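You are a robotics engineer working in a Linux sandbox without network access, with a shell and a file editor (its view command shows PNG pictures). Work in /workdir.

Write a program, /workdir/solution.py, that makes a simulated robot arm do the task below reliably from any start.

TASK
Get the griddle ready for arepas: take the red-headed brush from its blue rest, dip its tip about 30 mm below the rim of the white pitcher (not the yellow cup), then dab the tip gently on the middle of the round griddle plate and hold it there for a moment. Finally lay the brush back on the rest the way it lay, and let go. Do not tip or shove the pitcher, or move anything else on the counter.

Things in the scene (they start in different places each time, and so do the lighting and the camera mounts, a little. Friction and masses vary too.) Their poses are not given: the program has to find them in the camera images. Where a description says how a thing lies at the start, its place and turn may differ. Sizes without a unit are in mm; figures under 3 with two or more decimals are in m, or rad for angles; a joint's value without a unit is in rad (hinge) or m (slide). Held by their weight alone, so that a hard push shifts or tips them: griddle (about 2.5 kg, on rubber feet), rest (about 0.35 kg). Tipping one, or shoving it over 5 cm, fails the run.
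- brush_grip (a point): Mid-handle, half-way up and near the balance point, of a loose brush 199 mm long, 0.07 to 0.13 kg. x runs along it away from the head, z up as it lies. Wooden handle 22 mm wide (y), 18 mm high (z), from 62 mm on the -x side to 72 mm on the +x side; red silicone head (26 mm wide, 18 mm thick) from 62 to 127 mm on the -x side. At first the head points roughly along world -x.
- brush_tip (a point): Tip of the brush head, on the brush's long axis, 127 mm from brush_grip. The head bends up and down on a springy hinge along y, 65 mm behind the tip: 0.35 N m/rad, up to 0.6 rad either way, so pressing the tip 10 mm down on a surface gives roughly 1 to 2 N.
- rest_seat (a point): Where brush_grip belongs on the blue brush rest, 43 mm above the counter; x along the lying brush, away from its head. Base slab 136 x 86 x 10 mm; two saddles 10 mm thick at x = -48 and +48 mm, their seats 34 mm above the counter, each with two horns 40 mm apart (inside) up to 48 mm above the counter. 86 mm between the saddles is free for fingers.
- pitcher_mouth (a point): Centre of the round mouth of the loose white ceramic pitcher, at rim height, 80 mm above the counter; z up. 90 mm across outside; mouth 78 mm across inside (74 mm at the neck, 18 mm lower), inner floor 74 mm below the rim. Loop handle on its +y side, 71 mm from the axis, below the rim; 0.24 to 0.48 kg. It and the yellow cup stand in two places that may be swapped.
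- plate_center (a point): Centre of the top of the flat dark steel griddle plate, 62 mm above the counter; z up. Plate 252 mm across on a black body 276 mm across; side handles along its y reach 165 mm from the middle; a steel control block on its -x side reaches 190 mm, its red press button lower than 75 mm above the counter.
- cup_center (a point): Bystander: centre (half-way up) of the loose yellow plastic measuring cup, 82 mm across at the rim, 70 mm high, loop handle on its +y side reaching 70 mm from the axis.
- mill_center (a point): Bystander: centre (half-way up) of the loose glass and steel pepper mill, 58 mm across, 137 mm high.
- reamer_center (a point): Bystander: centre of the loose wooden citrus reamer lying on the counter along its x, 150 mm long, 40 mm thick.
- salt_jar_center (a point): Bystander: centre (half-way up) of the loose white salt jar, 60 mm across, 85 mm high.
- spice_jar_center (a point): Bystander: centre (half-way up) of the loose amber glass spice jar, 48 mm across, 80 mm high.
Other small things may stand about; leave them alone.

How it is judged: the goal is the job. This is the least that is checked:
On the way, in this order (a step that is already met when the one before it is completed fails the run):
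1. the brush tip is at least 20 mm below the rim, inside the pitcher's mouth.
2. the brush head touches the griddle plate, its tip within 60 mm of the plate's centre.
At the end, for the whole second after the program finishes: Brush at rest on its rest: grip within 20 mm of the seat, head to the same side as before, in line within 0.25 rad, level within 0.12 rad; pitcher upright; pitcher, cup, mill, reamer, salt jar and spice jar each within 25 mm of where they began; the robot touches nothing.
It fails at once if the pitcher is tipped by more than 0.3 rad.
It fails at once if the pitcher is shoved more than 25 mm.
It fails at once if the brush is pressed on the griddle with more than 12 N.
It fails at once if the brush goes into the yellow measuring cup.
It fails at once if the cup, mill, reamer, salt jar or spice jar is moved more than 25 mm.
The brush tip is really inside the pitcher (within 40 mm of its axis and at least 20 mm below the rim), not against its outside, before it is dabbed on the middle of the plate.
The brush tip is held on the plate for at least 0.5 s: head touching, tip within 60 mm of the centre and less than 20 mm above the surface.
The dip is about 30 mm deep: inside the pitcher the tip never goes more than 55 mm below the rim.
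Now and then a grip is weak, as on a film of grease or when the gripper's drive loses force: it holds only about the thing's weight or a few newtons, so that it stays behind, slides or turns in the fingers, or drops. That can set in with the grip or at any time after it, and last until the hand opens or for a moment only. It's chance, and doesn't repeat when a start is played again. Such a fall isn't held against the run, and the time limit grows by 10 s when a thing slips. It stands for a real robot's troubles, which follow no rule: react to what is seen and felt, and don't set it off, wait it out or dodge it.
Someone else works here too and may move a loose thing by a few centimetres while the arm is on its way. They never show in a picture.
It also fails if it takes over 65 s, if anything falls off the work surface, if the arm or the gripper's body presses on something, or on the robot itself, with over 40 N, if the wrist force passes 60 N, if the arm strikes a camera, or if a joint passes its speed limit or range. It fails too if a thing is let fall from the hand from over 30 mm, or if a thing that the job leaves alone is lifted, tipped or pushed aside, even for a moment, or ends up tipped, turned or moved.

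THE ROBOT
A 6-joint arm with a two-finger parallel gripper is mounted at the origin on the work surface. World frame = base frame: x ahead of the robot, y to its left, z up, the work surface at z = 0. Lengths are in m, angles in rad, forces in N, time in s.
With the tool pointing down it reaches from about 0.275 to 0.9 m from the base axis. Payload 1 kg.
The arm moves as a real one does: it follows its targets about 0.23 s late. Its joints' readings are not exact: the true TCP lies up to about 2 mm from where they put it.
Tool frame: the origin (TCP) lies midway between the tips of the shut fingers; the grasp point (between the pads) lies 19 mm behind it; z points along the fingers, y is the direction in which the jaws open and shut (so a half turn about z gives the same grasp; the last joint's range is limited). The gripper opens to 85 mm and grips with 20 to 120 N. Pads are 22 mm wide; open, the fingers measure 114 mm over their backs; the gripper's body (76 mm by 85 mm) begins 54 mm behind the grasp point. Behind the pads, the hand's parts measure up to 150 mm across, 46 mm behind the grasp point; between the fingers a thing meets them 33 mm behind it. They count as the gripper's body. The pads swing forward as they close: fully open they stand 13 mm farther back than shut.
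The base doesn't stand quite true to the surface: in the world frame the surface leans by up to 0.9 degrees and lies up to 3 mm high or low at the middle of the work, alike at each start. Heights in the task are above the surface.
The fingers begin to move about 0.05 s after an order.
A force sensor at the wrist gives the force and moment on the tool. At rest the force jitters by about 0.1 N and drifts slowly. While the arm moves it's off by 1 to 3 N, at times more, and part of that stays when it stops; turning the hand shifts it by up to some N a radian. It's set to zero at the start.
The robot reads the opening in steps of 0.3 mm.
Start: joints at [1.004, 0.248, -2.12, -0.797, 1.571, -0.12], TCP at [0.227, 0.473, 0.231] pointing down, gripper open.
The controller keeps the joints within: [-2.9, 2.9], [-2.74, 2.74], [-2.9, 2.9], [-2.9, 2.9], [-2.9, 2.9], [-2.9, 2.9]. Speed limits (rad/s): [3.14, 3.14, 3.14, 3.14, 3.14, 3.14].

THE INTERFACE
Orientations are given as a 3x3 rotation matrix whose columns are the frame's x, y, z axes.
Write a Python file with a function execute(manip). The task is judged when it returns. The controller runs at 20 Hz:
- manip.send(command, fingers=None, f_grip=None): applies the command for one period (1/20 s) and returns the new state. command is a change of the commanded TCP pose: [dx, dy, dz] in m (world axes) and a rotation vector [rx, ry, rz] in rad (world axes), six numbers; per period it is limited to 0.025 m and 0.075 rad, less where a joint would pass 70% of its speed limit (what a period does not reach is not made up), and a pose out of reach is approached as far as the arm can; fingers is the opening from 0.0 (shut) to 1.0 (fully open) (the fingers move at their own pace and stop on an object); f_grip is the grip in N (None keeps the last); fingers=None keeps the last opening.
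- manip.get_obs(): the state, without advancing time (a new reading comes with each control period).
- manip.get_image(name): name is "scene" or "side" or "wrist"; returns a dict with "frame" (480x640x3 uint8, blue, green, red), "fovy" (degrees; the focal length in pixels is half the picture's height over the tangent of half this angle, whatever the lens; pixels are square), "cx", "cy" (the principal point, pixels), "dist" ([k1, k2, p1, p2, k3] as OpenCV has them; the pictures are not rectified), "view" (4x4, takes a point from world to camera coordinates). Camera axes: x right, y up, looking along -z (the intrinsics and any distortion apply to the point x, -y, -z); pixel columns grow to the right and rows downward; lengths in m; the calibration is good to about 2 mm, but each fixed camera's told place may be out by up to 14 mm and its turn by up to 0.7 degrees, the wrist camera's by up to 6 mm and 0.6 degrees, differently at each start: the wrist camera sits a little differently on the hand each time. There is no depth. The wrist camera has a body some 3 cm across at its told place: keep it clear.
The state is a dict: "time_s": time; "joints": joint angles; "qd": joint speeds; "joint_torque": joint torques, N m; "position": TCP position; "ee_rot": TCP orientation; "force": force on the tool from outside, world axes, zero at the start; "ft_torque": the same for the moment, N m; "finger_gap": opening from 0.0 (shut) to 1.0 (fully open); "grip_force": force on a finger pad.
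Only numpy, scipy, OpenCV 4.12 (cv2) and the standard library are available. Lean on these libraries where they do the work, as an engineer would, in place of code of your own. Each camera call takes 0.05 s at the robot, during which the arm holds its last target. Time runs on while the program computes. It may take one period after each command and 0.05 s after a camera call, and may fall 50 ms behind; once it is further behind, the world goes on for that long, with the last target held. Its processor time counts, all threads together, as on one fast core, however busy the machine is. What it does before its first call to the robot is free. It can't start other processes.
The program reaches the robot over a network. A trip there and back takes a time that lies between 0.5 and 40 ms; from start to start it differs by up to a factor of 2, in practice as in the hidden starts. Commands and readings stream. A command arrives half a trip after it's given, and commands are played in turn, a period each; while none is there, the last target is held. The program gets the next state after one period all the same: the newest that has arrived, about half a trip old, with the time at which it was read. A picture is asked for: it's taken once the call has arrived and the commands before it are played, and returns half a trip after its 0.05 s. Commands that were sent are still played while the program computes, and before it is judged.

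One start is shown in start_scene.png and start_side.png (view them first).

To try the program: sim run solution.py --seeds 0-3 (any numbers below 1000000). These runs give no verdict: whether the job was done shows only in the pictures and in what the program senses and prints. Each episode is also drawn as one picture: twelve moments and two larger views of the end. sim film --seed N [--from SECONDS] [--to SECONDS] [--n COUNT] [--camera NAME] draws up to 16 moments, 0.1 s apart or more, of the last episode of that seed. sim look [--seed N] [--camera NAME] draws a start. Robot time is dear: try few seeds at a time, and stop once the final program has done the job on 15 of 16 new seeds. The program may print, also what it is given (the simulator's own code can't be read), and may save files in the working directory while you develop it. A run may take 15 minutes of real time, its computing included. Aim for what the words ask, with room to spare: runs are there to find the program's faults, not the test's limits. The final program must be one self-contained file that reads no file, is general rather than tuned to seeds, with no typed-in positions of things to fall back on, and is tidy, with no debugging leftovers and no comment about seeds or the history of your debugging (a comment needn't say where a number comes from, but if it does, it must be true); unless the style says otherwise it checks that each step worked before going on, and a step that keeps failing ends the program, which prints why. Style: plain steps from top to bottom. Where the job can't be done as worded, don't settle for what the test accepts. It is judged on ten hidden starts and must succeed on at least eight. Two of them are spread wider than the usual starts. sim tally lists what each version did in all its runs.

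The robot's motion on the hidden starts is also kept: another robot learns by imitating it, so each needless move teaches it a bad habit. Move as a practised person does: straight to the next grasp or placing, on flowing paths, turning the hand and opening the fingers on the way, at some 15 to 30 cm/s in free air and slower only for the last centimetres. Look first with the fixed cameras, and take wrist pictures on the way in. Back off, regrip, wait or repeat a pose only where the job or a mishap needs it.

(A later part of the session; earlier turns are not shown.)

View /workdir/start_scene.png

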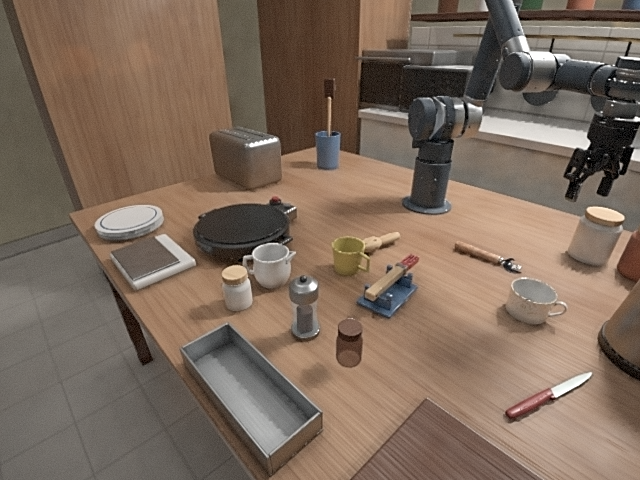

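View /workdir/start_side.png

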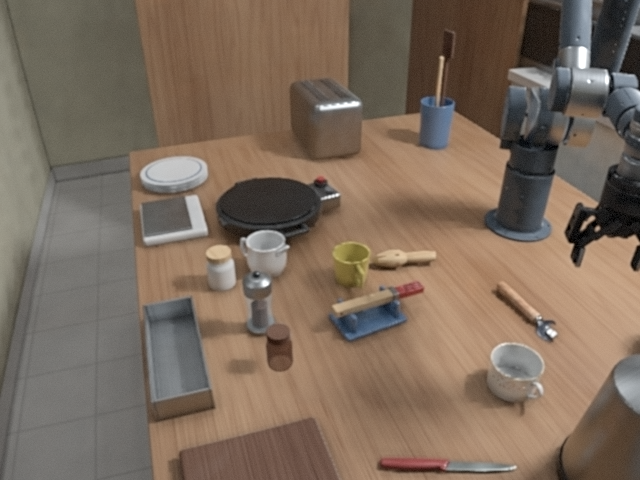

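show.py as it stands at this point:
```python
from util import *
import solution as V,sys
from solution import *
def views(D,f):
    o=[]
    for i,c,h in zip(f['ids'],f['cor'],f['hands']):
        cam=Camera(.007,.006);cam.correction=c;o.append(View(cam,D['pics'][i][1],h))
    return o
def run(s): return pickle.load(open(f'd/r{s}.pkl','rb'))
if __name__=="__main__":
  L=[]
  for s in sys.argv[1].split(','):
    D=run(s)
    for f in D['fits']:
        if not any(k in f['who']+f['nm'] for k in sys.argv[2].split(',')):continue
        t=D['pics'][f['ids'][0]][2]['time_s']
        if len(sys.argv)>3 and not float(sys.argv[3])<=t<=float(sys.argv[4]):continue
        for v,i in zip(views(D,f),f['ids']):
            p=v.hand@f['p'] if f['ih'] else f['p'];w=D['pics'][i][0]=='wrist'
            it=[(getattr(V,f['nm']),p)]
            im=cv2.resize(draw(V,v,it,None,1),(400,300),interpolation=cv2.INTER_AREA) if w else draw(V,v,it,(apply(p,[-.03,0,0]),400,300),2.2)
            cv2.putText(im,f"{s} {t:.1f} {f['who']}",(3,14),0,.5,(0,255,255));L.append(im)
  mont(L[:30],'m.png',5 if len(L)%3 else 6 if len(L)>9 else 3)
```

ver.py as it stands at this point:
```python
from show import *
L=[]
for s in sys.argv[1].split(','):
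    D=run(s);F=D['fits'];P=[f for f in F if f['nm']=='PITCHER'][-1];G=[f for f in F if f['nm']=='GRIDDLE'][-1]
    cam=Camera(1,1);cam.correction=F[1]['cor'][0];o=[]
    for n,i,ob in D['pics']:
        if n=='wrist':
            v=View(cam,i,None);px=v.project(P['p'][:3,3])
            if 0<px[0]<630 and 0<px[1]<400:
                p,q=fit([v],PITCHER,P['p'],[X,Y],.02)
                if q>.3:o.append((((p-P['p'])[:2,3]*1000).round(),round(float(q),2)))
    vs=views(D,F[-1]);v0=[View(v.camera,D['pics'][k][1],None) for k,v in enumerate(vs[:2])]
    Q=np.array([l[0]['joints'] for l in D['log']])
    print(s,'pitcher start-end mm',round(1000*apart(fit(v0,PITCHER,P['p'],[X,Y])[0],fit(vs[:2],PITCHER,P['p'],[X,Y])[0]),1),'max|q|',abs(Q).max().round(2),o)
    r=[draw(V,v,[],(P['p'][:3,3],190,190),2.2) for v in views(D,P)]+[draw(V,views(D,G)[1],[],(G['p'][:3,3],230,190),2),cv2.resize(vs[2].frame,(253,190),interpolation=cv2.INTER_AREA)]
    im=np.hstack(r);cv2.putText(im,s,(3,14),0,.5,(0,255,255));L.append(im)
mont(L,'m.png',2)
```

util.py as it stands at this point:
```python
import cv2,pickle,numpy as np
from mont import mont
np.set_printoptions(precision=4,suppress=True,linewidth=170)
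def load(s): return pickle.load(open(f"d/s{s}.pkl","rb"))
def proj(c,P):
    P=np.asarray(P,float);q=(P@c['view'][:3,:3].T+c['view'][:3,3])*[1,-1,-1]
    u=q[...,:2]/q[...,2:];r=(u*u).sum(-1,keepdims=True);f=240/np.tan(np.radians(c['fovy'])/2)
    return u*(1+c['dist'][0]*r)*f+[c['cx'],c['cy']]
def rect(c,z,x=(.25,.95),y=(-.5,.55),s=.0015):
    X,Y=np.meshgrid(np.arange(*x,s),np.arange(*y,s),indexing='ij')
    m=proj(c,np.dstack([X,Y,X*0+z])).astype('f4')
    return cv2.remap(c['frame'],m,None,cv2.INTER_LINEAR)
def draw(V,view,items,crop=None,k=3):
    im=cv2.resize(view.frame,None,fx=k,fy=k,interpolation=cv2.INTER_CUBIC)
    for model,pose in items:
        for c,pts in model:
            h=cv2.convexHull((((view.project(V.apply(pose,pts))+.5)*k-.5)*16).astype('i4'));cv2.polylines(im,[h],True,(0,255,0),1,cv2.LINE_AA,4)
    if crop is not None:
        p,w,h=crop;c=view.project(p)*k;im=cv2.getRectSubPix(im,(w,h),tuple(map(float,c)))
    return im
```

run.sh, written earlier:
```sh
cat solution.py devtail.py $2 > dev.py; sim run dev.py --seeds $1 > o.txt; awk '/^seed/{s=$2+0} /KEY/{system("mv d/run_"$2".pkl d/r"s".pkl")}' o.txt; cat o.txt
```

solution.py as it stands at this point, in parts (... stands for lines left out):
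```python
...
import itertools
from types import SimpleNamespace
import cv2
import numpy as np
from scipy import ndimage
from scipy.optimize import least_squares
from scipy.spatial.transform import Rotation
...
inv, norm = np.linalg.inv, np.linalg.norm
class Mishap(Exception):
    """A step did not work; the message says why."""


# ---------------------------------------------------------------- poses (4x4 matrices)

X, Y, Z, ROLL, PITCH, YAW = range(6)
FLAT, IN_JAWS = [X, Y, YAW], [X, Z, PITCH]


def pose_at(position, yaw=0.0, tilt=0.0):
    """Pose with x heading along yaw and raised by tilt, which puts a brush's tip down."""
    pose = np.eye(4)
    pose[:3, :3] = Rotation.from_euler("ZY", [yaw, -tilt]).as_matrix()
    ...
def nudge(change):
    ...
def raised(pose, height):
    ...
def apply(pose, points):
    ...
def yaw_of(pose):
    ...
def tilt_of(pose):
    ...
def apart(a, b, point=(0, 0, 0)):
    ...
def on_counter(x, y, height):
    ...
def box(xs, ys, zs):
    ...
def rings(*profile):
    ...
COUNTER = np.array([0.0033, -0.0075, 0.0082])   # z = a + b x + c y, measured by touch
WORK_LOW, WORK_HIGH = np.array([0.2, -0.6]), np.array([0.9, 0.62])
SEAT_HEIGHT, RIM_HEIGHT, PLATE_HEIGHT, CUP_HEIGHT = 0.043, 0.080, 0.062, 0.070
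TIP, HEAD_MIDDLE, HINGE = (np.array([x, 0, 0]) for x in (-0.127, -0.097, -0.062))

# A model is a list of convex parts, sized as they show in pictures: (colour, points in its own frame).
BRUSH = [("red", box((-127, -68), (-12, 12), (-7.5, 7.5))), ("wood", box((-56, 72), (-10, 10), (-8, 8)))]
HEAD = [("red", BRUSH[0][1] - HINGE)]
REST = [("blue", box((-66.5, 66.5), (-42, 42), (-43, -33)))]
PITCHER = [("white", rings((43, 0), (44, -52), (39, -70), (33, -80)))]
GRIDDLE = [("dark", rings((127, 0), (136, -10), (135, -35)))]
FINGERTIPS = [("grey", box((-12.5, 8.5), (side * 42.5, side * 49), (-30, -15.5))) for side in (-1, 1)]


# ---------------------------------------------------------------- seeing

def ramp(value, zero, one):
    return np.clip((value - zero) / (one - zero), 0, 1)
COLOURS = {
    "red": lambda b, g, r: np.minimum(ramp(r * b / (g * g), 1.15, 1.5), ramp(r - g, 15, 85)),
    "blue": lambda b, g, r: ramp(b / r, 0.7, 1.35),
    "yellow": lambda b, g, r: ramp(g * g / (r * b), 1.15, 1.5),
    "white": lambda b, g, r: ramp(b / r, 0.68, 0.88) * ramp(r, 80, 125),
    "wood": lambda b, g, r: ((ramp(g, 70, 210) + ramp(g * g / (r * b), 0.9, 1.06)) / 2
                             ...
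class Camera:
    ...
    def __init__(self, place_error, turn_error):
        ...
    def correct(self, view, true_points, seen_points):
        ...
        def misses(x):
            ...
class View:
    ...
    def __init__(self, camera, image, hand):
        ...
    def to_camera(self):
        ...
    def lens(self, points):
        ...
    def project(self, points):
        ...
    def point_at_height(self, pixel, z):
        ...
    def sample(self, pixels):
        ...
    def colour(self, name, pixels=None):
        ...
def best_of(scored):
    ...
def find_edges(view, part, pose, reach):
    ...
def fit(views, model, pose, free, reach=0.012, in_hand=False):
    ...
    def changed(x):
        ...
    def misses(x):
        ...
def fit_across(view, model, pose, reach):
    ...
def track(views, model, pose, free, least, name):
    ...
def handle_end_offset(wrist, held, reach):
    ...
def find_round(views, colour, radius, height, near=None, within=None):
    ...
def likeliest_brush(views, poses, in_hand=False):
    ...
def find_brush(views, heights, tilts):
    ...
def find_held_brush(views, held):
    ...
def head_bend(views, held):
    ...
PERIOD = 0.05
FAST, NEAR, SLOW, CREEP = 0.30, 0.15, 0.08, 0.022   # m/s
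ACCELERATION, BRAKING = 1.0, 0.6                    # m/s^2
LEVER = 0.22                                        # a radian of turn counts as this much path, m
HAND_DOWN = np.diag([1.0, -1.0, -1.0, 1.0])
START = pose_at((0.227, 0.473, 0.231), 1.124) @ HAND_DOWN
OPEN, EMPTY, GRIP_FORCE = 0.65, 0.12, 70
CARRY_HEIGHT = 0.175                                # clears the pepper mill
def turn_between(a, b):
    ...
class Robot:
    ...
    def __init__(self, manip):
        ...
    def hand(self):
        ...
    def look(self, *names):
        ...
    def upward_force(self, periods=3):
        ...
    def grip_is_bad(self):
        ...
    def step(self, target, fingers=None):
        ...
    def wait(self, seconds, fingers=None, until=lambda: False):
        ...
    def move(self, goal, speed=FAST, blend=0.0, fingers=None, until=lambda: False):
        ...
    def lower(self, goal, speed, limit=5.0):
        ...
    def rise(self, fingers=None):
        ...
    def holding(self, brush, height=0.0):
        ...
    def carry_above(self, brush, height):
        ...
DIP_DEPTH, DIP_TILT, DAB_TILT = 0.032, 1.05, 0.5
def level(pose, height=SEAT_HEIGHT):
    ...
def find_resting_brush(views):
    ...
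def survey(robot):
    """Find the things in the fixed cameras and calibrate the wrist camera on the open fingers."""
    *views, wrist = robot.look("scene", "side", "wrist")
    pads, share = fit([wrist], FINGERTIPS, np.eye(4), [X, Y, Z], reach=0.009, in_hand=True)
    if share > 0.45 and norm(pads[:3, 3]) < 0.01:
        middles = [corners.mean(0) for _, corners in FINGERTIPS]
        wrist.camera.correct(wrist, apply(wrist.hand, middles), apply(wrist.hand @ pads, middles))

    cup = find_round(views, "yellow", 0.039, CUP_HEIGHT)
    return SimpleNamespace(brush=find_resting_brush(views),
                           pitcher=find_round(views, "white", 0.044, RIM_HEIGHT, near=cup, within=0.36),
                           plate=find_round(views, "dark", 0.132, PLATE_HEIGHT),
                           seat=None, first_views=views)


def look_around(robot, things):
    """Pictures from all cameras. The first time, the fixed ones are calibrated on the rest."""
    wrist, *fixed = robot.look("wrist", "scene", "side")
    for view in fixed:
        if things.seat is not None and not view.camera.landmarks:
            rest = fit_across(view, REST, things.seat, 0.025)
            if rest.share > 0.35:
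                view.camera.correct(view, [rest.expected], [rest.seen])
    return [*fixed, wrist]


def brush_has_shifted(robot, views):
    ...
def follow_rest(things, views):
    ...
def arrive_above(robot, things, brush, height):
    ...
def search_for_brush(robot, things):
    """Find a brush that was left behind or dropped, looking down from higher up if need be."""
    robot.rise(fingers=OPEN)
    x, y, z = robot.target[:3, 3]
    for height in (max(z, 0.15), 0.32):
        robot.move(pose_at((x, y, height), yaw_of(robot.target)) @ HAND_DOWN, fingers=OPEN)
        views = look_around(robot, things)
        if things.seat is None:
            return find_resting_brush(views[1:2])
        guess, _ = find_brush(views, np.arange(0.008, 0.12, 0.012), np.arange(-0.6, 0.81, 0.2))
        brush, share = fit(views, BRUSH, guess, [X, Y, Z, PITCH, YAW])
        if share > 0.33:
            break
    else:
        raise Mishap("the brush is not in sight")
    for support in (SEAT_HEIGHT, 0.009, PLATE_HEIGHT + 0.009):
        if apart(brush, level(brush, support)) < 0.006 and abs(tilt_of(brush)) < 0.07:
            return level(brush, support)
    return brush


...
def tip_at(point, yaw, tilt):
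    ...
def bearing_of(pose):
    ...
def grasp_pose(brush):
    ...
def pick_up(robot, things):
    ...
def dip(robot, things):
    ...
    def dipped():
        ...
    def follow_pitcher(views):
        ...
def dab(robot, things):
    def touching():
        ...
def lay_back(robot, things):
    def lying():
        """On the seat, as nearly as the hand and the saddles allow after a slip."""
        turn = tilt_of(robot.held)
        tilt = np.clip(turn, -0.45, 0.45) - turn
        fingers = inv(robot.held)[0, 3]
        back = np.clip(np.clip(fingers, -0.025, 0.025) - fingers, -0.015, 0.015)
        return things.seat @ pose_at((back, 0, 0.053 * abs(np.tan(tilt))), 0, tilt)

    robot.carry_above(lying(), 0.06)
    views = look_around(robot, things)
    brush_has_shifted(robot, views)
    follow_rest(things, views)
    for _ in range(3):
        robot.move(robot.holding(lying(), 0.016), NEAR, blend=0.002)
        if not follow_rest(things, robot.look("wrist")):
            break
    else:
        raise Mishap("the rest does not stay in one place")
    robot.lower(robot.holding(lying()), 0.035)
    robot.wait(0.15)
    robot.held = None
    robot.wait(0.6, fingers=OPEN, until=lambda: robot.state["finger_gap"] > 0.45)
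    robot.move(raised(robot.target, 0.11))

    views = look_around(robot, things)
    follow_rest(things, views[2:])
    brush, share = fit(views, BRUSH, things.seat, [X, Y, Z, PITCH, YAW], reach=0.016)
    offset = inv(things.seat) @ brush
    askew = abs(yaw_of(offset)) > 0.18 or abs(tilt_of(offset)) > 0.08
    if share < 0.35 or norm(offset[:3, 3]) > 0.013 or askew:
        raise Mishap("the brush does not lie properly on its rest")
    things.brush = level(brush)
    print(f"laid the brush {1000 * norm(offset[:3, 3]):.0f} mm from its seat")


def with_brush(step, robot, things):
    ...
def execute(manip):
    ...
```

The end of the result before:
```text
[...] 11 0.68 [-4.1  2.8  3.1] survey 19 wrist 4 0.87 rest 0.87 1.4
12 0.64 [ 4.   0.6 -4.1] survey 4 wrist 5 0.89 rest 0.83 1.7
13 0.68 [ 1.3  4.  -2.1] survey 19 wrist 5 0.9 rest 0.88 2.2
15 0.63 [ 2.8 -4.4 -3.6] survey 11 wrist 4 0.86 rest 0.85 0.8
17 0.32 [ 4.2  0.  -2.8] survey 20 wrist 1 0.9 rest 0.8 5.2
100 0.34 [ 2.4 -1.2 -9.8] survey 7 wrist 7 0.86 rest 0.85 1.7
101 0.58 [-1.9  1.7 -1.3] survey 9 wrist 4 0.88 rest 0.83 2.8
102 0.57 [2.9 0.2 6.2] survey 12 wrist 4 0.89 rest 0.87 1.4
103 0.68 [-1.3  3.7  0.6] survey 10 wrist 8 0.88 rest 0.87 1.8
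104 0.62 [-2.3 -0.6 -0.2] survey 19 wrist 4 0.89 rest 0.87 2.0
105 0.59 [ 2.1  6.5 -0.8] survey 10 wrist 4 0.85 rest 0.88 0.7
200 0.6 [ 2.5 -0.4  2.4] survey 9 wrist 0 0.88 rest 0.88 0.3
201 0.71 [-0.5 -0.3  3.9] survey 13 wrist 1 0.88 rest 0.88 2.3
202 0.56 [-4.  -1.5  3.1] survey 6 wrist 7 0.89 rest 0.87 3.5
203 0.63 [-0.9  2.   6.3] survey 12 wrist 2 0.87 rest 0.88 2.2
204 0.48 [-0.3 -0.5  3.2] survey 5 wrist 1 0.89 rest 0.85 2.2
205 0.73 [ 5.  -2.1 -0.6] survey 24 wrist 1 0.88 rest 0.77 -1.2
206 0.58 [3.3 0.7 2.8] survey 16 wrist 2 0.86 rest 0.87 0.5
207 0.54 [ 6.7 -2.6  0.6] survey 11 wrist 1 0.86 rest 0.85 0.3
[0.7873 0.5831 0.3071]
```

```bash
cd /workdir; python3 - <<'E'
s=open('solution.py').read()
def rep(a,b):
    global s
    assert s.count(a)==1,(a,s.count(a));s=s.replace(a,b)
rep('FINGERTIPS = [("grey", box((-12.5, 8.5), (side * 42.5, side * 49), (-30, -15.5))) for side in (-1, 1)]','''
OPEN_FINGERTIPS = [box((-12, 9), (side * 42.5, side * 49), (-30, -15.5)) for side in (-1, 1)]''')
rep('''    pads, share = fit([wrist], FINGERTIPS, np.eye(4), [X, Y, Z], reach=0.009, in_hand=True)
''','''    looks = [[(colour, corners) for corners in OPEN_FINGERTIPS] for colour in ("dark", "grey")]
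    pads, share = best_of(fit([wrist], model, np.eye(4), [X, Y, Z], 0.009, in_hand=True) for model in looks)
''')
rep("for _, corners in FINGERTIPS]","for corners in OPEN_FINGERTIPS]")
rep("(-66.5, 66.5), (-42, 42)","(-67, 67), (-42, 42)")
open('solution.py','w').write(s)
E
OMP_NUM_THREADS=1 python3 - <<'E'
from show import *
import glob,re
for s in sorted(int(re.findall(r'\d+',f)[0]) for f in glob.glob('d/r[0-9]*.pkl')):
    D=run(s);v=views(D,D['fits'][0]);p,q=best_of(fit(v,[(c,k) for k in OPEN_FINGERTIPS],np.eye(4),[X,Y,Z],.009,True) for c in('dark','grey'));print(s,round(q,2),round(1000*norm(p[:3,3]),1),end=' | ')
E
echo; bash run.sh 300-307 > all2.txt;  grep -v -e across -e ' ? ' -e track -e head_bend -e KEY -e '_up BRUSH ' -e 'back BRUSH' -e drawn -e printed all2.txt; python3 ver.py 300,301,302,303,304,305,306,307
```

View /workdir/m.png

```text
0 0.62 5.2 | 1 0.68 3.5 | 2 0.69 5.1 | 3 0.62 2.4 | 4 0.63 5.5 | 5 0.7 6.4 | 6 0.62 4.8 | 7 0.63 1.0 | 8 0.55 2.7 | 9 0.68 3.8 | 10 0.66 5.8 | 11 0.68 6.2 | 12 0.67 3.7 | 13 0.68 4.6 | 15 0.7 6.1 | 17 0.64 2.2 | 100 0.65 6.3 | 101 0.62 3.3 | 102 0.67 6.8 | 103 0.68 4.2 | 104 0.66 2.9 | 105 0.63 6.6 | 200 0.68 3.0 | 201 0.72 4.1 | 202 0.57 5.7 | 203 0.63 6.7 | 204 0.64 4.9 | 205 0.73 5.0 | 206 0.66 3.9 | 207 0.63 6.4 | 
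seed 300: ran (19.27 s, 0.44 s of it while the program computed)
  peaks (forces smoothed over 0.04 s; joint_speed as a share of its limit): {'wrist_N': 2.77, 'joint_speed': 0.45}; upsets: ['griddle was moved 15 mm at 10.4 s']
    dipped 30 mm deep, 9 mm from the pitcher's axis
    dabbed 1 mm from the plate's centre, with the head bent by 0.16 rad
    laid the brush 1 mm from its seat
seed 301: ran (19.02 s, 0.56 s of it while the program computed)
  peaks (forces smoothed over 0.04 s; joint_speed as a share of its limit): {'wrist_N': 4.01, 'joint_speed': 0.4}; upsets: ['griddle was moved 23 mm at 10.3 s']
    dipped 30 mm deep, 8 mm from the pitcher's axis
    dabbed 2 mm from the plate's centre, with the head bent by 0.14 rad
    laid the brush 1 mm from its seat
seed 302: ran (19.09 s, 0.48 s of it while the program computed)
  peaks (forces smoothed over 0.04 s; joint_speed as a share of its limit): {'wrist_N': 5.4, 'joint_speed': 0.3}; upsets: ['griddle was moved 35 mm at 9.7 s']
    dipped 30 mm deep, 8 mm from the pitcher's axis
    dabbed 1 mm from the plate's centre, with the head bent by 0.16 rad
    laid the brush 2 mm from its seat
seed 303: ran (19.93 s, 0.47 s of it while the program computed)
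  peaks (forces smoothed over 0.04 s; joint_speed as a share of its limit): {'wrist_N': 2.94, 'joint_speed': 0.34}
    dipped 31 mm deep, 8 mm from the pitcher's axis
    dabbed 11 mm from the plate's centre, with the head bent by 0.14 rad
    laid the brush 1 mm from its seat
seed 304: ran (19.74 s, 0.47 s of it while the program computed)
  peaks (forces smoothed over 0.04 s; joint_speed as a share of its limit): {'wrist_N': 3.3, 'joint_speed': 0.49}
    dipped 30 mm deep, 8 mm from the pitcher's axis
    dabbed 2 mm from the plate's centre, with the head bent by 0.15 rad
    laid the brush 2 mm from its seat
seed 305: ran (20.01 s, 0.97 s of it while the program computed)
  peaks (forces smoothed over 0.04 s; joint_speed as a share of its limit): {'wrist_N': 2.92, 'joint_speed': 0.18}
    dip: the brush slipped out of the fingers
      4.52 search_for_brush BRUSH n3 q=0.51 at [552.5 389.7  76.9] y-0.11 t-0.00 d [ 4.  -1.7  9.3]
    dip: the fingers did not close on the two sides of the handle
      9.51 search_for_brush BRUSH n3 q=0.49 at [551.8 389.6  76.7] y-0.11 t-0.00 d [ 1.8 -1.9  9.1]
    dip: the fingers did not close on the two sides of the handle
      14.57 search_for_brush BRUSH n3 q=0.49 at [551.8 389.6  76.8] y-0.11 t-0.00 d [ 1.9 -2.   9.3]
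    dip: the fingers did not close on the two sides of the handle
    stopped: a step keeps failing (dip: the fingers did not close on the two sides of the handle)
seed 306: ran (19.71 s, 0.45 s of it while the program computed)
  peaks (forces smoothed over 0.04 s; joint_speed as a share of its limit): {'wrist_N': 3.59, 'joint_speed': 0.33}; upsets: ['griddle was moved 31 mm at 9.6 s']
    dipped 30 mm deep, 8 mm from the pitcher's axis
    dabbed 1 mm from the plate's centre, with the head bent by 0.18 rad
    laid the brush 1 mm from its seat
seed 307: ran (19.72 s, 0.63 s of it while the program computed)
  peaks (forces smoothed over 0.04 s; joint_speed as a share of its limit): {'wrist_N': 6.39, 'joint_speed': 0.35}
    dipped 31 mm deep, 9 mm from the pitcher's axis
    dabbed 0 mm from the plate's centre, with the head bent by 0.16 rad
    laid the brush 2 mm from its seat
8 run
300 pitcher start-end mm 0.3 max|q| 2.4 []
301 pitcher start-end mm 0.1 max|q| 2.4 []
302 pitcher start-end mm 0.6 max|q| 2.45 []
303 pitcher start-end mm 0.8 max|q| 2.41 []
304 pitcher start-end mm 0.9 max|q| 2.47 []
Traceback (most recent call last):
  File "/workdir/ver.py", line 4, in <module>
    D=run(s);F=D['fits'];P=[f for f in F if f['nm']=='PITCHER'][-1];G=[f for f in F if f['nm']=='GRIDDLE'][-1]
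                           ~~~~~~~~~~~~~~~~~~~~~~~~~~~~~~~~~~~~^^^^
IndexError: list index out of range
```

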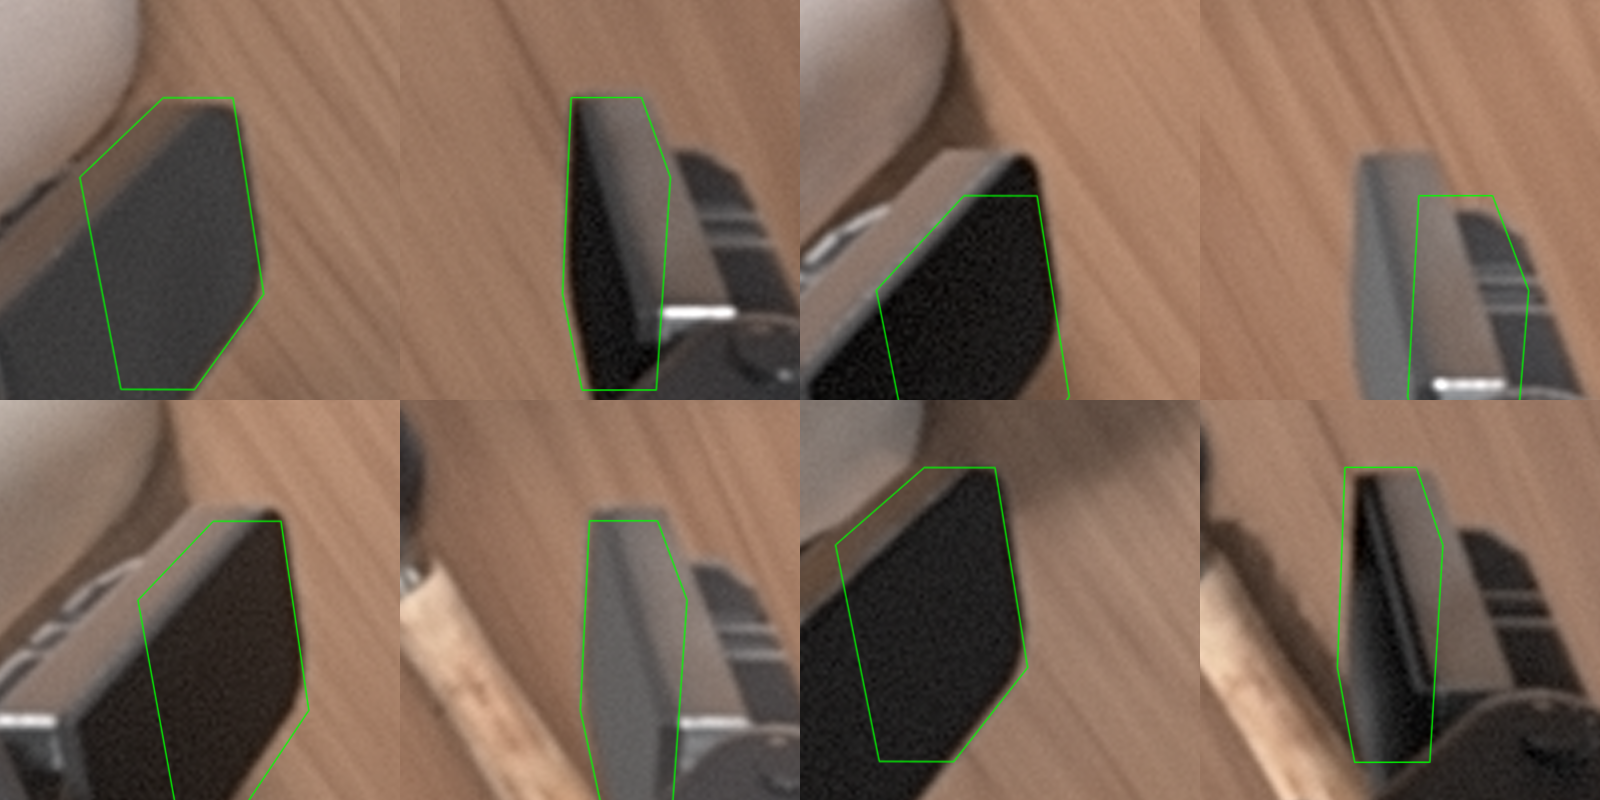

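```bash
cd /workdir; awk "/^seed 305:/{p=1} p&&/KEY/{exit} p" all2.txt | head -22; python3 - <<'E'
from show import *
D=run(305);f=[f for f in D['fits'] if f['who']=='search_for_brush'][0];seat=[f for f in D['fits'] if f['nm']=='REST'][0]['p']
mont([draw(V,v,[(BRUSH,f['p']),(REST,seat)],(seat[:3,3],600,500),k) for v,k in zip(views(D,f),(3,3,1.2))],'m.png',3)
E
```

View /workdir/m.png

```text
seed 305: ran (20.01 s, 0.97 s of it while the program computed)
  peaks (forces smoothed over 0.04 s; joint_speed as a share of its limit): {'wrist_N': 2.92, 'joint_speed': 0.18}
  printed:
      0.18 <genexpr> ? n1 q=0.55 at [-2.   2.7  2.7] y0.00 t0.00 d [-2.   2.7  2.7]
      0.18 <genexpr> ? n1 q=0.59 at [1.3 2.9 3.1] y0.00 t0.00 d [1.3 2.9 3.1]
      2.12 pick_up BRUSH n1 q=0.89 at [537.9 393.4  45.4] y-0.11 t0.00 d [ 3.2 -3.1  0. ]
      2.12 track REST n1 q=0.87 [536.2 396. ] y-0.10 d [-1.7  2.6]
      2.69 track REST n1 q=0.77 [536.7 396.2] y-0.09 d [0.5 0.2]
    dip: the brush slipped out of the fingers
      4.52 across1 q=0.65 [7.6 2.2] -0.018
      4.58 across1 q=0.52 [8.2 5.1] -0.011
      4.52 search_for_brush BRUSH n3 q=0.51 at [552.5 389.7  76.9] y-0.11 t-0.00 d [ 4.  -1.7  9.3]
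      5.48 pick_up BRUSH n1 q=0.70 at [551.8 390.6  73.4] y-0.11 t0.00 d [0.7 0.1 0. ]
    dip: the fingers did not close on the two sides of the handle
      9.51 search_for_brush BRUSH n3 q=0.49 at [551.8 389.6  76.7] y-0.11 t-0.00 d [ 1.8 -1.9  9.1]
      10.55 pick_up BRUSH n1 q=0.69 at [551.4 390.4  73.4] y-0.11 t0.00 d [0.4 0.1 0. ]
    dip: the fingers did not close on the two sides of the handle
      14.57 search_for_brush BRUSH n3 q=0.49 at [551.8 389.6  76.8] y-0.11 t-0.00 d [ 1.9 -2.   9.3]
      15.60 pick_up BRUSH n1 q=0.69 at [551.6 390.5  73.4] y-0.11 t0.00 d [0.7 0.2 0. ]
    dip: the fingers did not close on the two sides of the handle
    stopped: a step keeps failing (dip: the fingers did not close on the two sides of the handle)
```

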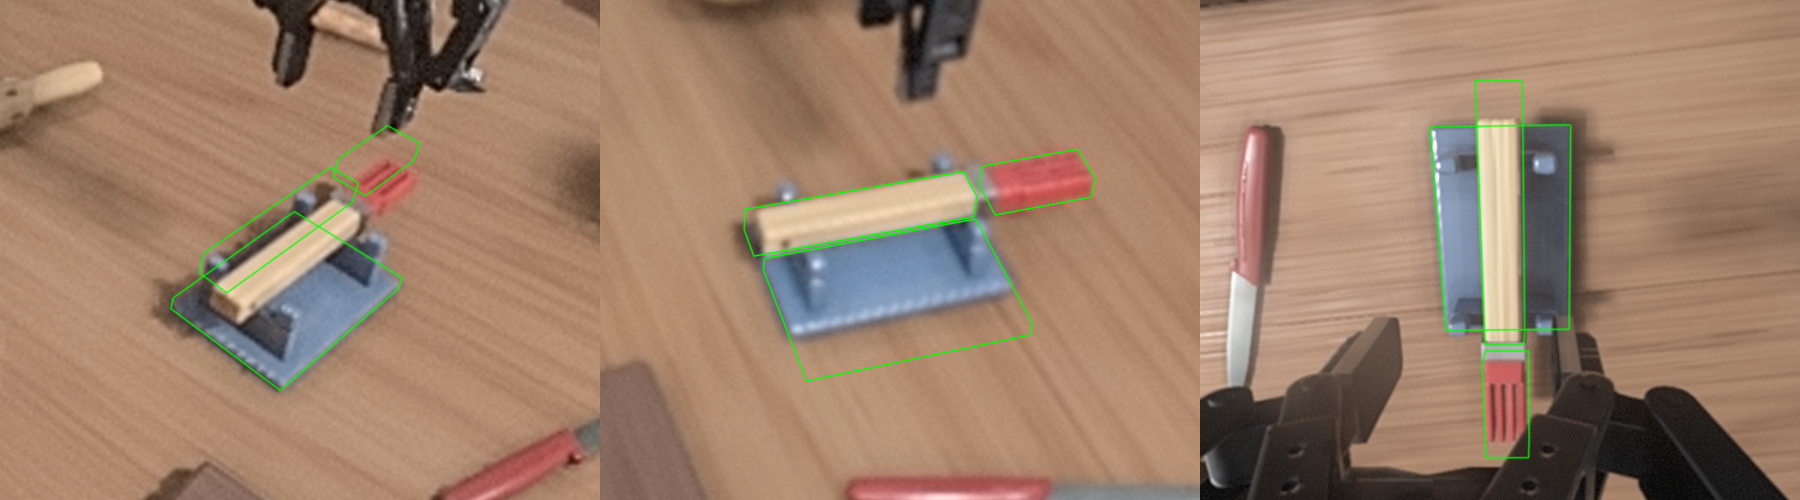

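```bash
cd /workdir; python3 - <<'E'
s=open('solution.py').read()
def rep(a,b):
    global s
    assert s.count(a)==1,(a,s.count(a));s=s.replace(a,b)
rep('''            rest = fit_across(view, REST, things.seat, 0.025)
            if rest.share > 0.35:
                view.camera.correct(view, [rest.expected], [rest.seen])
''','''            calibrate_on_rest(view, things.seat)
''')
rep("def look_around(",'''def calibrate_on_rest(view, seat):
    """Correct a fixed camera on the rest, whose far edge may be hidden by the brush."""
    starts = [seat @ pose_at((0, y, 0)) for y in (-0.024, 0, 0.024)]
    rough, _ = best_of(fit([view], REST + BRUSH, start, [X, Y], 0.02) for start in starts)
    seen, share = fit([view], REST, rough, [X, Y], 0.006)
    if fit([view], BRUSH, rough, FLAT, 0.008)[1] < 0.45:
        seen, share = best_of(fit([view], REST, start, [X, Y], 0.02) for start in starts)
    if share > 0.35:
        view.camera.correct(view, [seat[:3, 3]], [seen[:3, 3]])


def look_around(''')
rep("brush, share = fit(views, BRUSH, guess, [X, Y, Z, PITCH, YAW])","brush, share = best_of(fit(views, BRUSH, start, UNROLLED) for start in (guess, things.seat))")
rep("[X, Y, Z, PITCH, YAW], reach","UNROLLED, reach")
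rep("FLAT, IN_JAWS = [X, Y, YAW], [X, Z, PITCH]","FLAT, IN_JAWS, UNROLLED = [X, Y, YAW], [X, Z, PITCH], [X, Y, Z, PITCH, YAW]")
open('solution.py','w').write(s)
E
cat > t10.py <<'E'
from show import *
import glob,re,time
T=[]
for s in sorted(int(re.findall(r'\d+',f)[0]) for f in glob.glob('d/r[0-9]*.pkl')):
    D=run(s);d={n:i for n,i,o in D['pics'][:3]}
    class M:
        get_obs=lambda s:D['pics'][2][2];get_image=lambda s,n:d[n]
    r=Robot(M());t=survey(r);w=[View(r.cameras['wrist'],D['pics'][3][1],None)]
    b,qb=fit(w,BRUSH,find_brush(w,[t.brush[2,3]],[0])[0],FLAT);se,qr=fit(w,REST,level(b),FLAT,.016);o=[];last=[]
    for k,cn in enumerate(('scene','side')):
        v0=t.first_views[k];px=v0.project(fit([v0],BRUSH,find_resting_brush([v0]),FLAT)[0][:3,3])
        P=[i for n,i,_ in D['pics'] if n==cn]
        for i in (P[0],P[1],P[-1]):
            v=View(Camera(.007,.006),i,None);t0=time.process_time();calibrate_on_rest(v,se);T.append(time.process_time()-t0);o.append(norm(v.project(b[:3,3])-px) if v.camera.landmarks else -1)
        last.append(v)
    vs=last+[View(r.cameras['wrist'],[i for n,i,_ in D['pics'] if n=='wrist'][-1],None)]
    g,_=find_brush(vs,np.arange(0.008,0.12,0.012),np.arange(-0.6,0.81,0.2));p,q=best_of(fit(vs,BRUSH,x,UNROLLED) for x in(g,se))
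    print(s,np.round(o,1),'search dz',round(1000*(p-se)[2,3],1),round(tilt_of(p),2),round(q,2))
print(np.mean(T))
E
OMP_NUM_THREADS=1 python3 t10.py
```

```text
0 [4.  4.1 4.  0.8 0.3 0.4] search dz -0.2 0.03 0.78
1 [1.6 1.8 1.8 0.7 0.3 0.3] search dz 106.6 0.97 0.34
2 [0.8 1.  0.9 0.6 1.1 0.6] search dz -1.3 0.01 0.66
3 [1.  0.9 1.  0.4 0.4 0.5] search dz -0.9 0.01 0.85
4 [0.7 0.9 0.8 1.4 0.8 1.2] search dz -1.7 0.02 0.67
5 [0.8 0.7 0.8 1.2 1.3 1.3] search dz 0.6 0.0 0.66
6 [1.2 1.2 1.2 1.2 1.2 1.3] search dz -2.3 0.02 0.86
7 [0.7 0.7 0.7 0.5 0.2 0.5] search dz -0.2 0.02 0.8
8 [2.1 2.4 2.3 0.8 1.1 0.7] search dz 0.3 0.0 0.76
9 [1.1 1.1 1.2 1.8 2.  2. ] search dz -0.7 0.01 0.69
10 [1.2 3.  1.1 1.3 1.6 1.3] search dz -2.1 0.01 0.88
11 [0.9 1.1 0.9 0.7 0.8 0.8] search dz 2.1 0.0 0.66
12 [1.5 1.6 1.4 1.1 1.1 1.2] search dz -0.8 0.01 0.65
13 [0.4 0.6 0.5 1.5 1.5 1.5] search dz 1.1 -0.0 0.7
15 [2.1 2.2 2.  1.1 0.9 1.1] search dz -1.2 0.01 0.69
17 [1.1 1.2 1.1 1.  1.  1. ] search dz 1.7 -0.0 0.67
100 [0.2 0.3 0.2 0.8 0.4 0.7] search dz -0.2 0.01 0.74
101 [0.9 1.1 0.9 0.7 0.5 0.7] search dz -1.3 0.01 0.83
102 [2.1 2.1 2.1 0.6 1.  0.7] search dz -0.9 0.03 0.65
103 [1.2 1.2 1.2 1.  1.3 1.1] search dz -0.0 -0.0 0.77
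104 [0.9 1.1 0.9 0.9 1.1 0.9] search dz -0.5 0.01 0.82
105 [2.1 1.9 1.9 1.1 0.8 0.7] search dz 0.1 0.02 0.71
200 [1.1 0.9 0.6 1.1 1.2 1.5] search dz -1.0 0.01 0.75
201 [0.6 0.7 0.5 1.2 0.6 1.2] search dz -1.1 -0.0 0.84
202 [1.5 1.7 1.5 0.2 0.2 0.1] search dz -0.4 0.01 0.74
203 [0.2 0.4 0.4 1.1 1.1 1.1] search dz 0.3 0.02 0.77
204 [2.5 2.6 2.5 0.8 0.4 0.8] search dz -1.4 0.01 0.77
205 [0.7 0.9 0.8 1.8 1.8 1.8] search dz 0.2 0.0 0.67
206 [3.7 3.7 3.7 0.5 0.4 0.4] search dz 0.0 0.02 0.73
207 [0.3 0.4 0.3 1.8 1.5 1.9] search dz 0.2 0.01 0.78
300 [1.  1.4 1.1 1.  1.2 1. ] search dz 0.8 0.01 0.76
301 [2.9 2.9 2.8 0.8 0.6 0.8] search dz -0.7 0.01 0.76
302 [1.1 1.  1.2 1.2 0.8 1. ] search dz -1.1 0.01 0.78
303 [0.7 0.5 0.7 0.2 0.5 0.3] search dz 1.4 0.01 0.81
304 [0.8 1.2 0.9 2.1 2.3 2.1] search dz 2.8 0.01 0.71
305 [0.6 0.6 0.6 1.5 1.5 1.5] search dz 0.8 0.0 0.88
306 [0.7 0.7 0.7 1.  1.  1. ] search dz -0.1 0.0 0.7
307 [2.9 2.7 2.9 2.8 2.6 2.8] search dz -2.3 0.03 0.73
0.03944378731140355
```

```bash
cd /workdir; python3 - <<'E'
s=open('solution.py').read()
a='''    seen, share = fit([view], REST, rough, [X, Y], 0.006)
    if fit([view], BRUSH, rough, FLAT, 0.008)[1] < 0.45:
'''
assert a in s
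s=s.replace(a,'''    _, brush_share = fit([view], BRUSH, rough, FLAT, 0.008)
    if brush_share >= 0.45:
        seen, share = fit([view], REST, rough, [X, Y], 0.006)
    else:
''')
open('solution.py','w').write(s)
import re,collections
c=collections.Counter(re.findall(r'\w+',s));print('unused',[n for n in re.findall(r'def (\w+)',s)+re.findall(r'\b[A-Z_]{3,}\b',s) if c[n]<2])
E
grep -n "#" solution.py; sim run solution.py --seeds 400-407 | tee f1.txt
```

```text
unused ['execute', 'ROLL', 'INTER_LINEAR', 'BORDER_REPLICATE', 'CC_STAT_AREA']
19:# ---------------------------------------------------------------- poses (4x4 matrices)
66:# ---------------------------------------------------------------- the things
79:COUNTER = np.array([0.0033, -0.0075, 0.0082])   # z = a + b x + c y, measured by touch
84:# A model is a list of convex parts, sized as they show in pictures: (colour, points in its own frame).
94:# ---------------------------------------------------------------- seeing
335:# ---------------------------------------------------------------- moving
338:FAST, NEAR, SLOW, CREEP = 0.30, 0.15, 0.08, 0.022   # m/s
339:ACCELERATION, BRAKING = 1.0, 0.6                    # m/s^2
340:LEVER = 0.22                                        # a radian of turn counts as this much path, m
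344:CARRY_HEIGHT = 0.175                                # clears the pepper mill
458:# ---------------------------------------------------------------- looking at the job
576:# ---------------------------------------------------------------- the steps
604:    # Measure the brush and the rest with the wrist camera on the way in.
616:    # Just above the handle, follow the rest if it has been moved meanwhile.
639:    # The nearer the pitcher is to the base, the more sideways the hand leans: pointing it
640:    # outward there would fold the arm's wrist down to the counter and to its limit.
683:    # Press until the soft head is seen to bend, then hold it there.
seed 400: ran (19.78 s, 0.57 s of it while the program computed)
  peaks (forces smoothed over 0.04 s; joint_speed as a share of its limit): {'wrist_N': 3.52, 'joint_speed': 0.28}
  printed:
    dipped 30 mm deep, 9 mm from the pitcher's axis
    dabbed 1 mm from the plate's centre, with the head bent by 0.14 rad
    laid the brush 1 mm from its seat
seed 401: ran (19.08 s, 0.56 s of it while the program computed)
  peaks (forces smoothed over 0.04 s; joint_speed as a share of its limit): {'wrist_N': 2.99, 'joint_speed': 0.39}; upsets: ['griddle was moved 19 mm at 10.6 s']
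  printed:
    dipped 30 mm deep, 9 mm from the pitcher's axis
    dabbed 1 mm from the plate's centre, with the head bent by 0.13 rad
    laid the brush 1 mm from its seat
seed 402: ran (19.64 s, 0.47 s of it while the program computed)
  peaks (forces smoothed over 0.04 s; joint_speed as a share of its limit): {'wrist_N': 3.03, 'joint_speed': 0.5}; upsets: ['griddle was moved 20 mm at 6.9 s']
  printed:
    dipped 31 mm deep, 8 mm from the pitcher's axis
    dabbed 2 mm from the plate's centre, with the head bent by 0.15 rad
    laid the brush 1 mm from its seat
seed 403: ran (19.57 s, 0.46 s of it while the program computed)
  peaks (forces smoothed over 0.04 s; joint_speed as a share of its limit): {'wrist_N': 3.58, 'joint_speed': 0.3}; upsets: ['griddle was moved 28 mm at 10.4 s']
  printed:
    dipped 30 mm deep, 9 mm from the pitcher's axis
    dabbed 2 mm from the plate's centre, with the head bent by 0.15 rad
    laid the brush 1 mm from its seat
seed 404: ran (19.74 s, 0.45 s of it while the program computed)
  peaks (forces smoothed over 0.04 s; joint_speed as a share of its limit): {'wrist_N': 3.58, 'joint_speed': 0.32}; upsets: ['griddle was moved 27 mm at 10.8 s']
  printed:
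    dipped 31 mm deep, 9 mm from the pitcher's axis
    dabbed 2 mm from the plate's centre, with the head bent by 0.14 rad
    laid the brush 1 mm from its seat
seed 405: ran (19.79 s, 0.44 s of it while the program computed)
  peaks (forces smoothed over 0.04 s; joint_speed as a share of its limit): {'wrist_N': 4.67, 'joint_speed': 0.3}
  printed:
    dipped 30 mm deep, 8 mm from the pitcher's axis
    dabbed 0 mm from the plate's centre, with the head bent by 0.15 rad
    laid the brush 2 mm from its seat
seed 406: ran (19.62 s, 0.44 s of it while the program computed)
  peaks (forces smoothed over 0.04 s; joint_speed as a share of its limit): {'wrist_N': 4.11, 'joint_speed': 0.33}
  printed:
    dipped 30 mm deep, 8 mm from the pitcher's axis
    dabbed 2 mm from the plate's centre, with the head bent by 0.15 rad
    laid the brush 3 mm from its seat
seed 407: ran (18.77 s, 0.45 s of it while the program computed)
  peaks (forces smoothed over 0.04 s; joint_speed as a share of its limit): {'wrist_N': 2.84, 'joint_speed': 0.33}
  printed:
    dipped 30 mm deep, 8 mm from the pitcher's axis
    dabbed 1 mm from the plate's centre, with the head bent by 0.16 rad
    laid the brush 2 mm from its seat
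seed 400 drawn, picture: /workdir/pics/film_69_400.png
seed 401 drawn, picture: /workdir/pics/film_69_401.png
seed 402 drawn, picture: /workdir/pics/film_69_402.png
seed 403 drawn, picture: /workdir/pics/film_69_403.png
seed 404 drawn, picture: /workdir/pics/film_69_404.png
seed 405 drawn, picture: /workdir/pics/film_69_405.png
seed 406 drawn, picture: /workdir/pics/film_69_406.png
seed 407 drawn, picture: /workdir/pics/film_69_407.png
8 run
```

```bash
cd /workdir; sim run solution.py --seeds 408-415 | tee f2.txt | grep -v -e drawn -e printed; python3 - <<'E'
from util import *
import glob
L=[]
for s in range(400,416):
    im=cv2.imread(glob.glob(f'pics/film_*_{s}.png')[0]);im=cv2.resize(im[675:],(640,240),interpolation=cv2.INTER_AREA);cv2.putText(im,str(s),(3,30),0,.6,(0,255,255),2);L.append(im)
mont(L,'m.png',3)
E
sim tally
```

View /workdir/m.png

```text
seed 408: ran (20.19 s, 0.63 s of it while the program computed)
  peaks (forces smoothed over 0.04 s; joint_speed as a share of its limit): {'wrist_N': 4.76, 'joint_speed': 0.29}; upsets: ['griddle was moved 26 mm at 9.9 s']
    dipped 30 mm deep, 9 mm from the pitcher's axis
    dabbed 3 mm from the plate's centre, with the head bent by 0.22 rad
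    laid the brush 6 mm from its seat
seed 409: ran (18.9 s, 0.45 s of it while the program computed)
  peaks (forces smoothed over 0.04 s; joint_speed as a share of its limit): {'wrist_N': 4.6, 'joint_speed': 0.36}
    dipped 31 mm deep, 8 mm from the pitcher's axis
    dabbed 1 mm from the plate's centre, with the head bent by 0.15 rad
    laid the brush 1 mm from its seat
seed 410: ran (19.45 s, 0.51 s of it while the program computed)
  peaks (forces smoothed over 0.04 s; joint_speed as a share of its limit): {'wrist_N': 3.19, 'joint_speed': 0.31}
    dipped 30 mm deep, 8 mm from the pitcher's axis
    dabbed 1 mm from the plate's centre, with the head bent by 0.16 rad
    laid the brush 1 mm from its seat
seed 411: ran (19.63 s, 0.47 s of it while the program computed)
  peaks (forces smoothed over 0.04 s; joint_speed as a share of its limit): {'wrist_N': 3.14, 'joint_speed': 0.42}; upsets: ['griddle was moved 29 mm at 10.6 s']
    dipped 30 mm deep, 8 mm from the pitcher's axis
    dabbed 5 mm from the plate's centre, with the head bent by 0.15 rad
    laid the brush 1 mm from its seat
seed 412: ran (21.52 s, 0.7 s of it while the program computed)
  peaks (forces smoothed over 0.04 s; joint_speed as a share of its limit): {'wrist_N': 4.63, 'joint_speed': 0.33}
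    dip: the brush slipped out of the fingers
    dipped 30 mm deep, 8 mm from the pitcher's axis
    dabbed 0 mm from the plate's centre, with the head bent by 0.27 rad
    laid the brush 4 mm from its seat
seed 413: ran (19.23 s, 0.52 s of it while the program computed)
  peaks (forces smoothed over 0.04 s; joint_speed as a share of its limit): {'wrist_N': 3.31, 'joint_speed': 0.41}; upsets: ['griddle was moved 29 mm at 10.3 s']
    dipped 30 mm deep, 8 mm from the pitcher's axis
    dabbed 3 mm from the plate's centre, with the head bent by 0.17 rad
    the brush's tip has shifted 8 mm in the hand
    laid the brush 4 mm from its seat
seed 414: ran (19.68 s, 0.59 s of it while the program computed)
  peaks (forces smoothed over 0.04 s; joint_speed as a share of its limit): {'wrist_N': 5.88, 'joint_speed': 0.29}
    dipped 30 mm deep, 9 mm from the pitcher's axis
    dabbed 1 mm from the plate's centre, with the head bent by 0.16 rad
    laid the brush 2 mm from its seat
seed 415: ran (19.85 s, 0.53 s of it while the program computed)
  peaks (forces smoothed over 0.04 s; joint_speed as a share of its limit): {'wrist_N': 3.96, 'joint_speed': 0.33}
    dipped 30 mm deep, 9 mm from the pitcher's axis
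    dabbed 2 mm from the plate's centre, with the head bent by 0.16 rad
    laid the brush 1 mm from its seat
8 run
versions 1-2: 18 runs
version 3, probe1.py: 1 runs, on seeds 0; peak wrist force 2 N, highest fall 0 mm, largest shift of a thing to be left alone 0 mm
version 4, dev.py: 3 runs, on seeds 0-2; peak wrist force 0 N, highest fall 0 mm, largest shift of a thing to be left alone 0 mm
version 5, dev.py: 3 runs, on seeds 0-2; peak wrist force 4 N, highest fall 1 mm, largest shift of a thing to be left alone 0 mm
version 6, probe2.py: 1 runs, on seeds 0; peak wrist force 14 N, highest fall 0 mm, largest shift of a thing to be left alone 0 mm
version 7, dev.py: 3 runs, on seeds 3-5; peak wrist force 4 N, highest fall 0 mm, largest shift of a thing to be left alone 0 mm
version 8, dev.py: 3 runs, on seeds 6,12,15; peak wrist force 5 N, highest fall 1 mm, largest shift of a thing to be left alone 0 mm
version 9, dev.py: 4 runs, on seeds 7-10; peak wrist force 10 N, highest fall 149 mm, largest shift of a thing to be left alone 2 mm
version 10, dev.py: 6 runs, on seeds 100-105; peak wrist force 6 N, highest fall 0 mm, largest shift of a thing to be left alone 0 mm
version 11, dev.py: 3 runs, on seeds 11,13,17; peak wrist force 6 N, highest fall 7 mm, largest shift of a thing to be left alone 0 mm
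version 12, dev.py: 8 runs, on seeds 200-207; peak wrist force 14 N, highest fall 0 mm, largest shift of a thing to be left alone 0 mm
version 13, dev.py: 8 runs, on seeds 300-307; peak wrist force 6 N, highest fall 0 mm, largest shift of a thing to be left alone 0 mm
version 14, solution.py as it stands: 16 runs, on seeds 400-415; peak wrist force 6 N, highest fall 0 mm, largest shift of a thing to be left alone 0 mm
```

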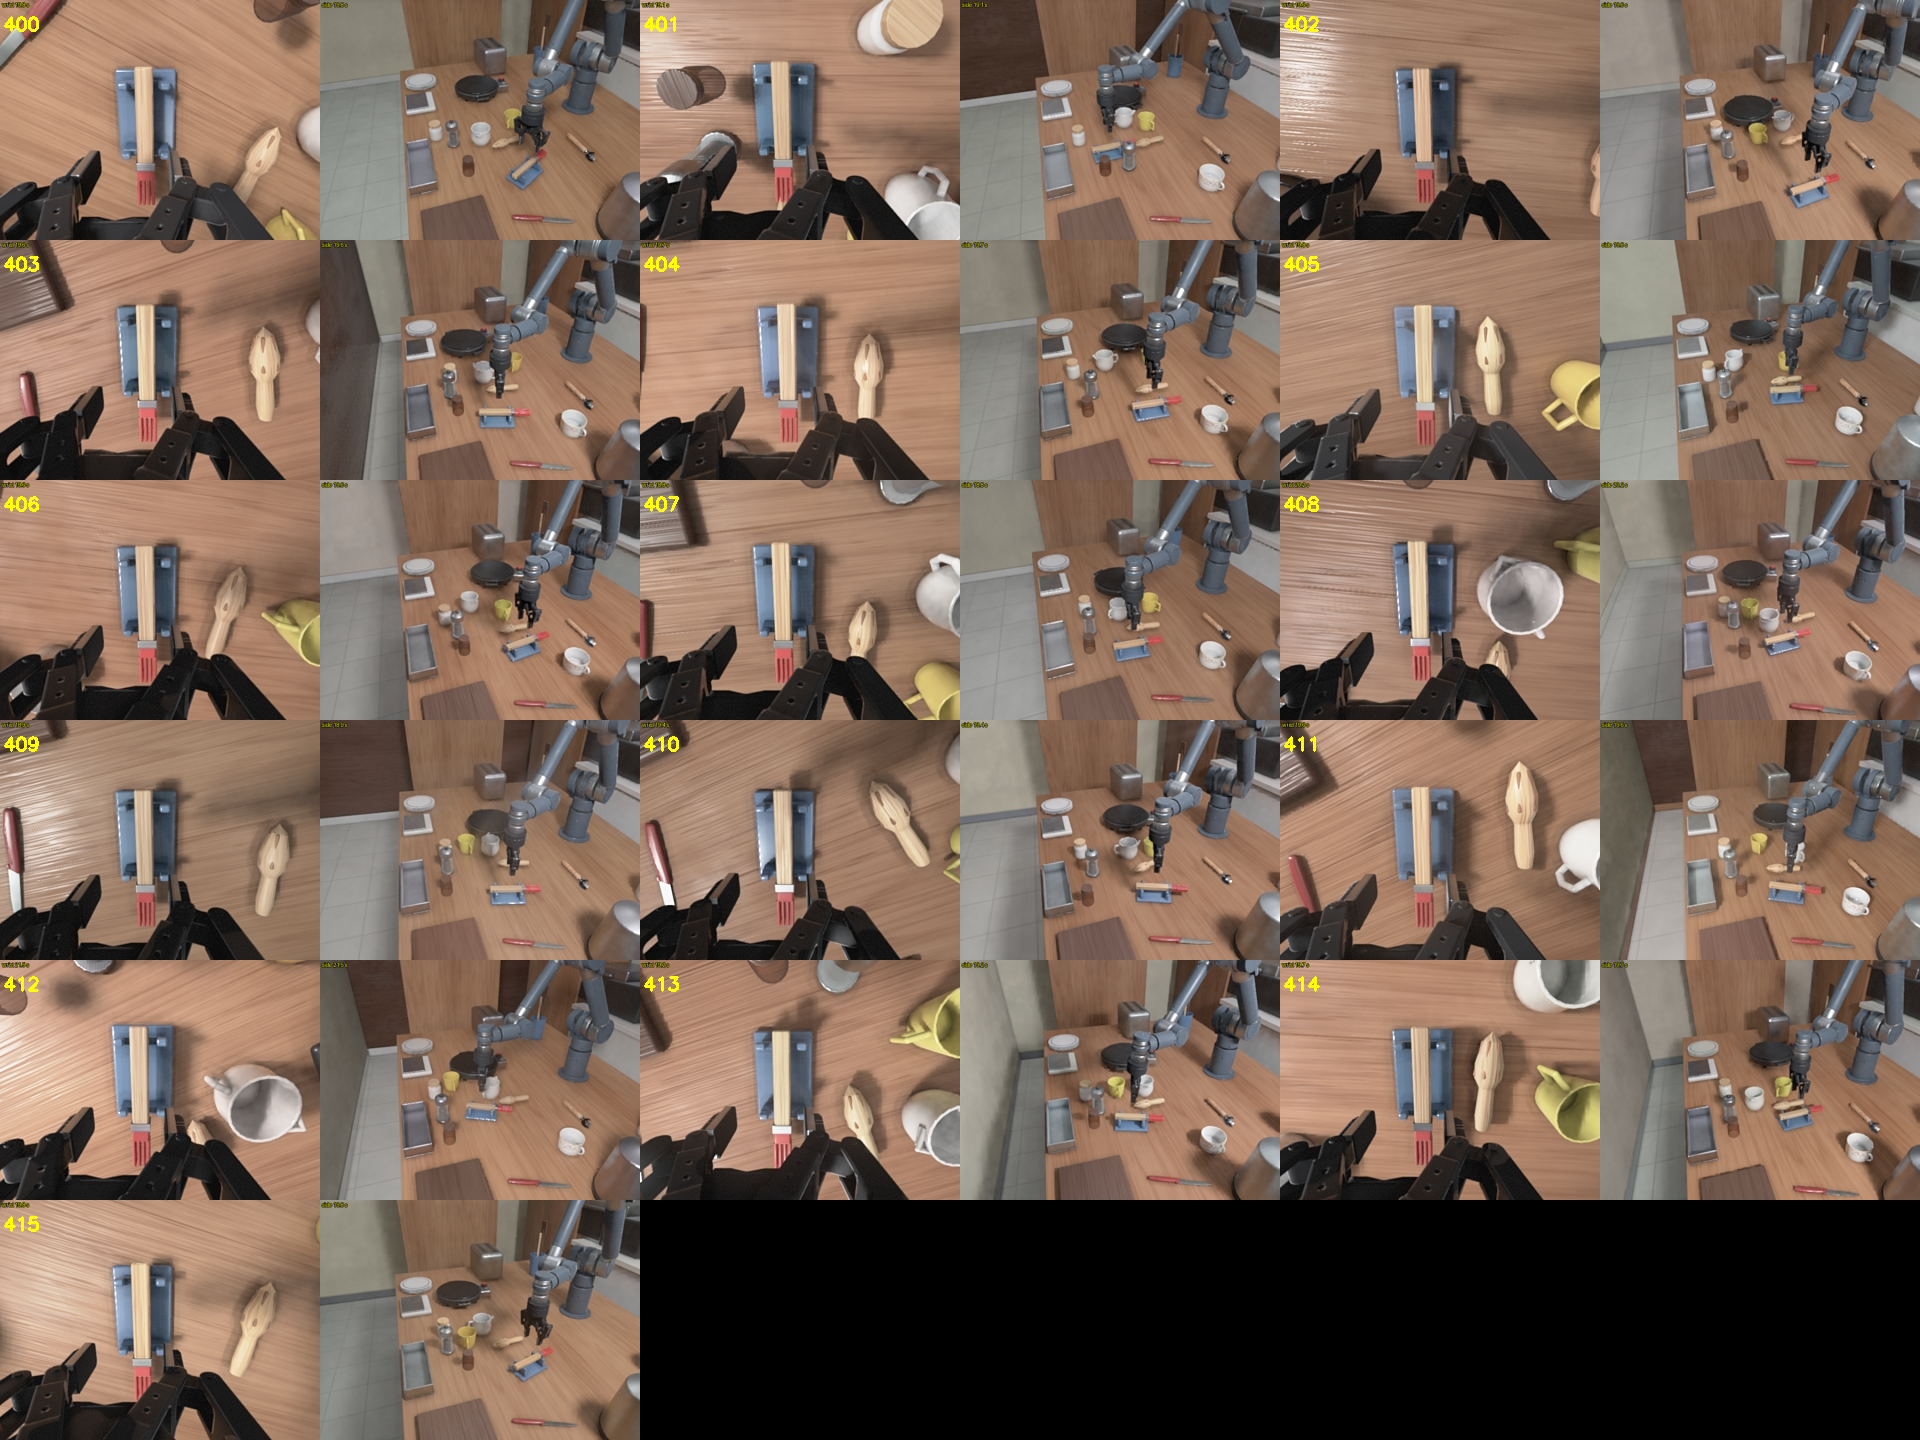

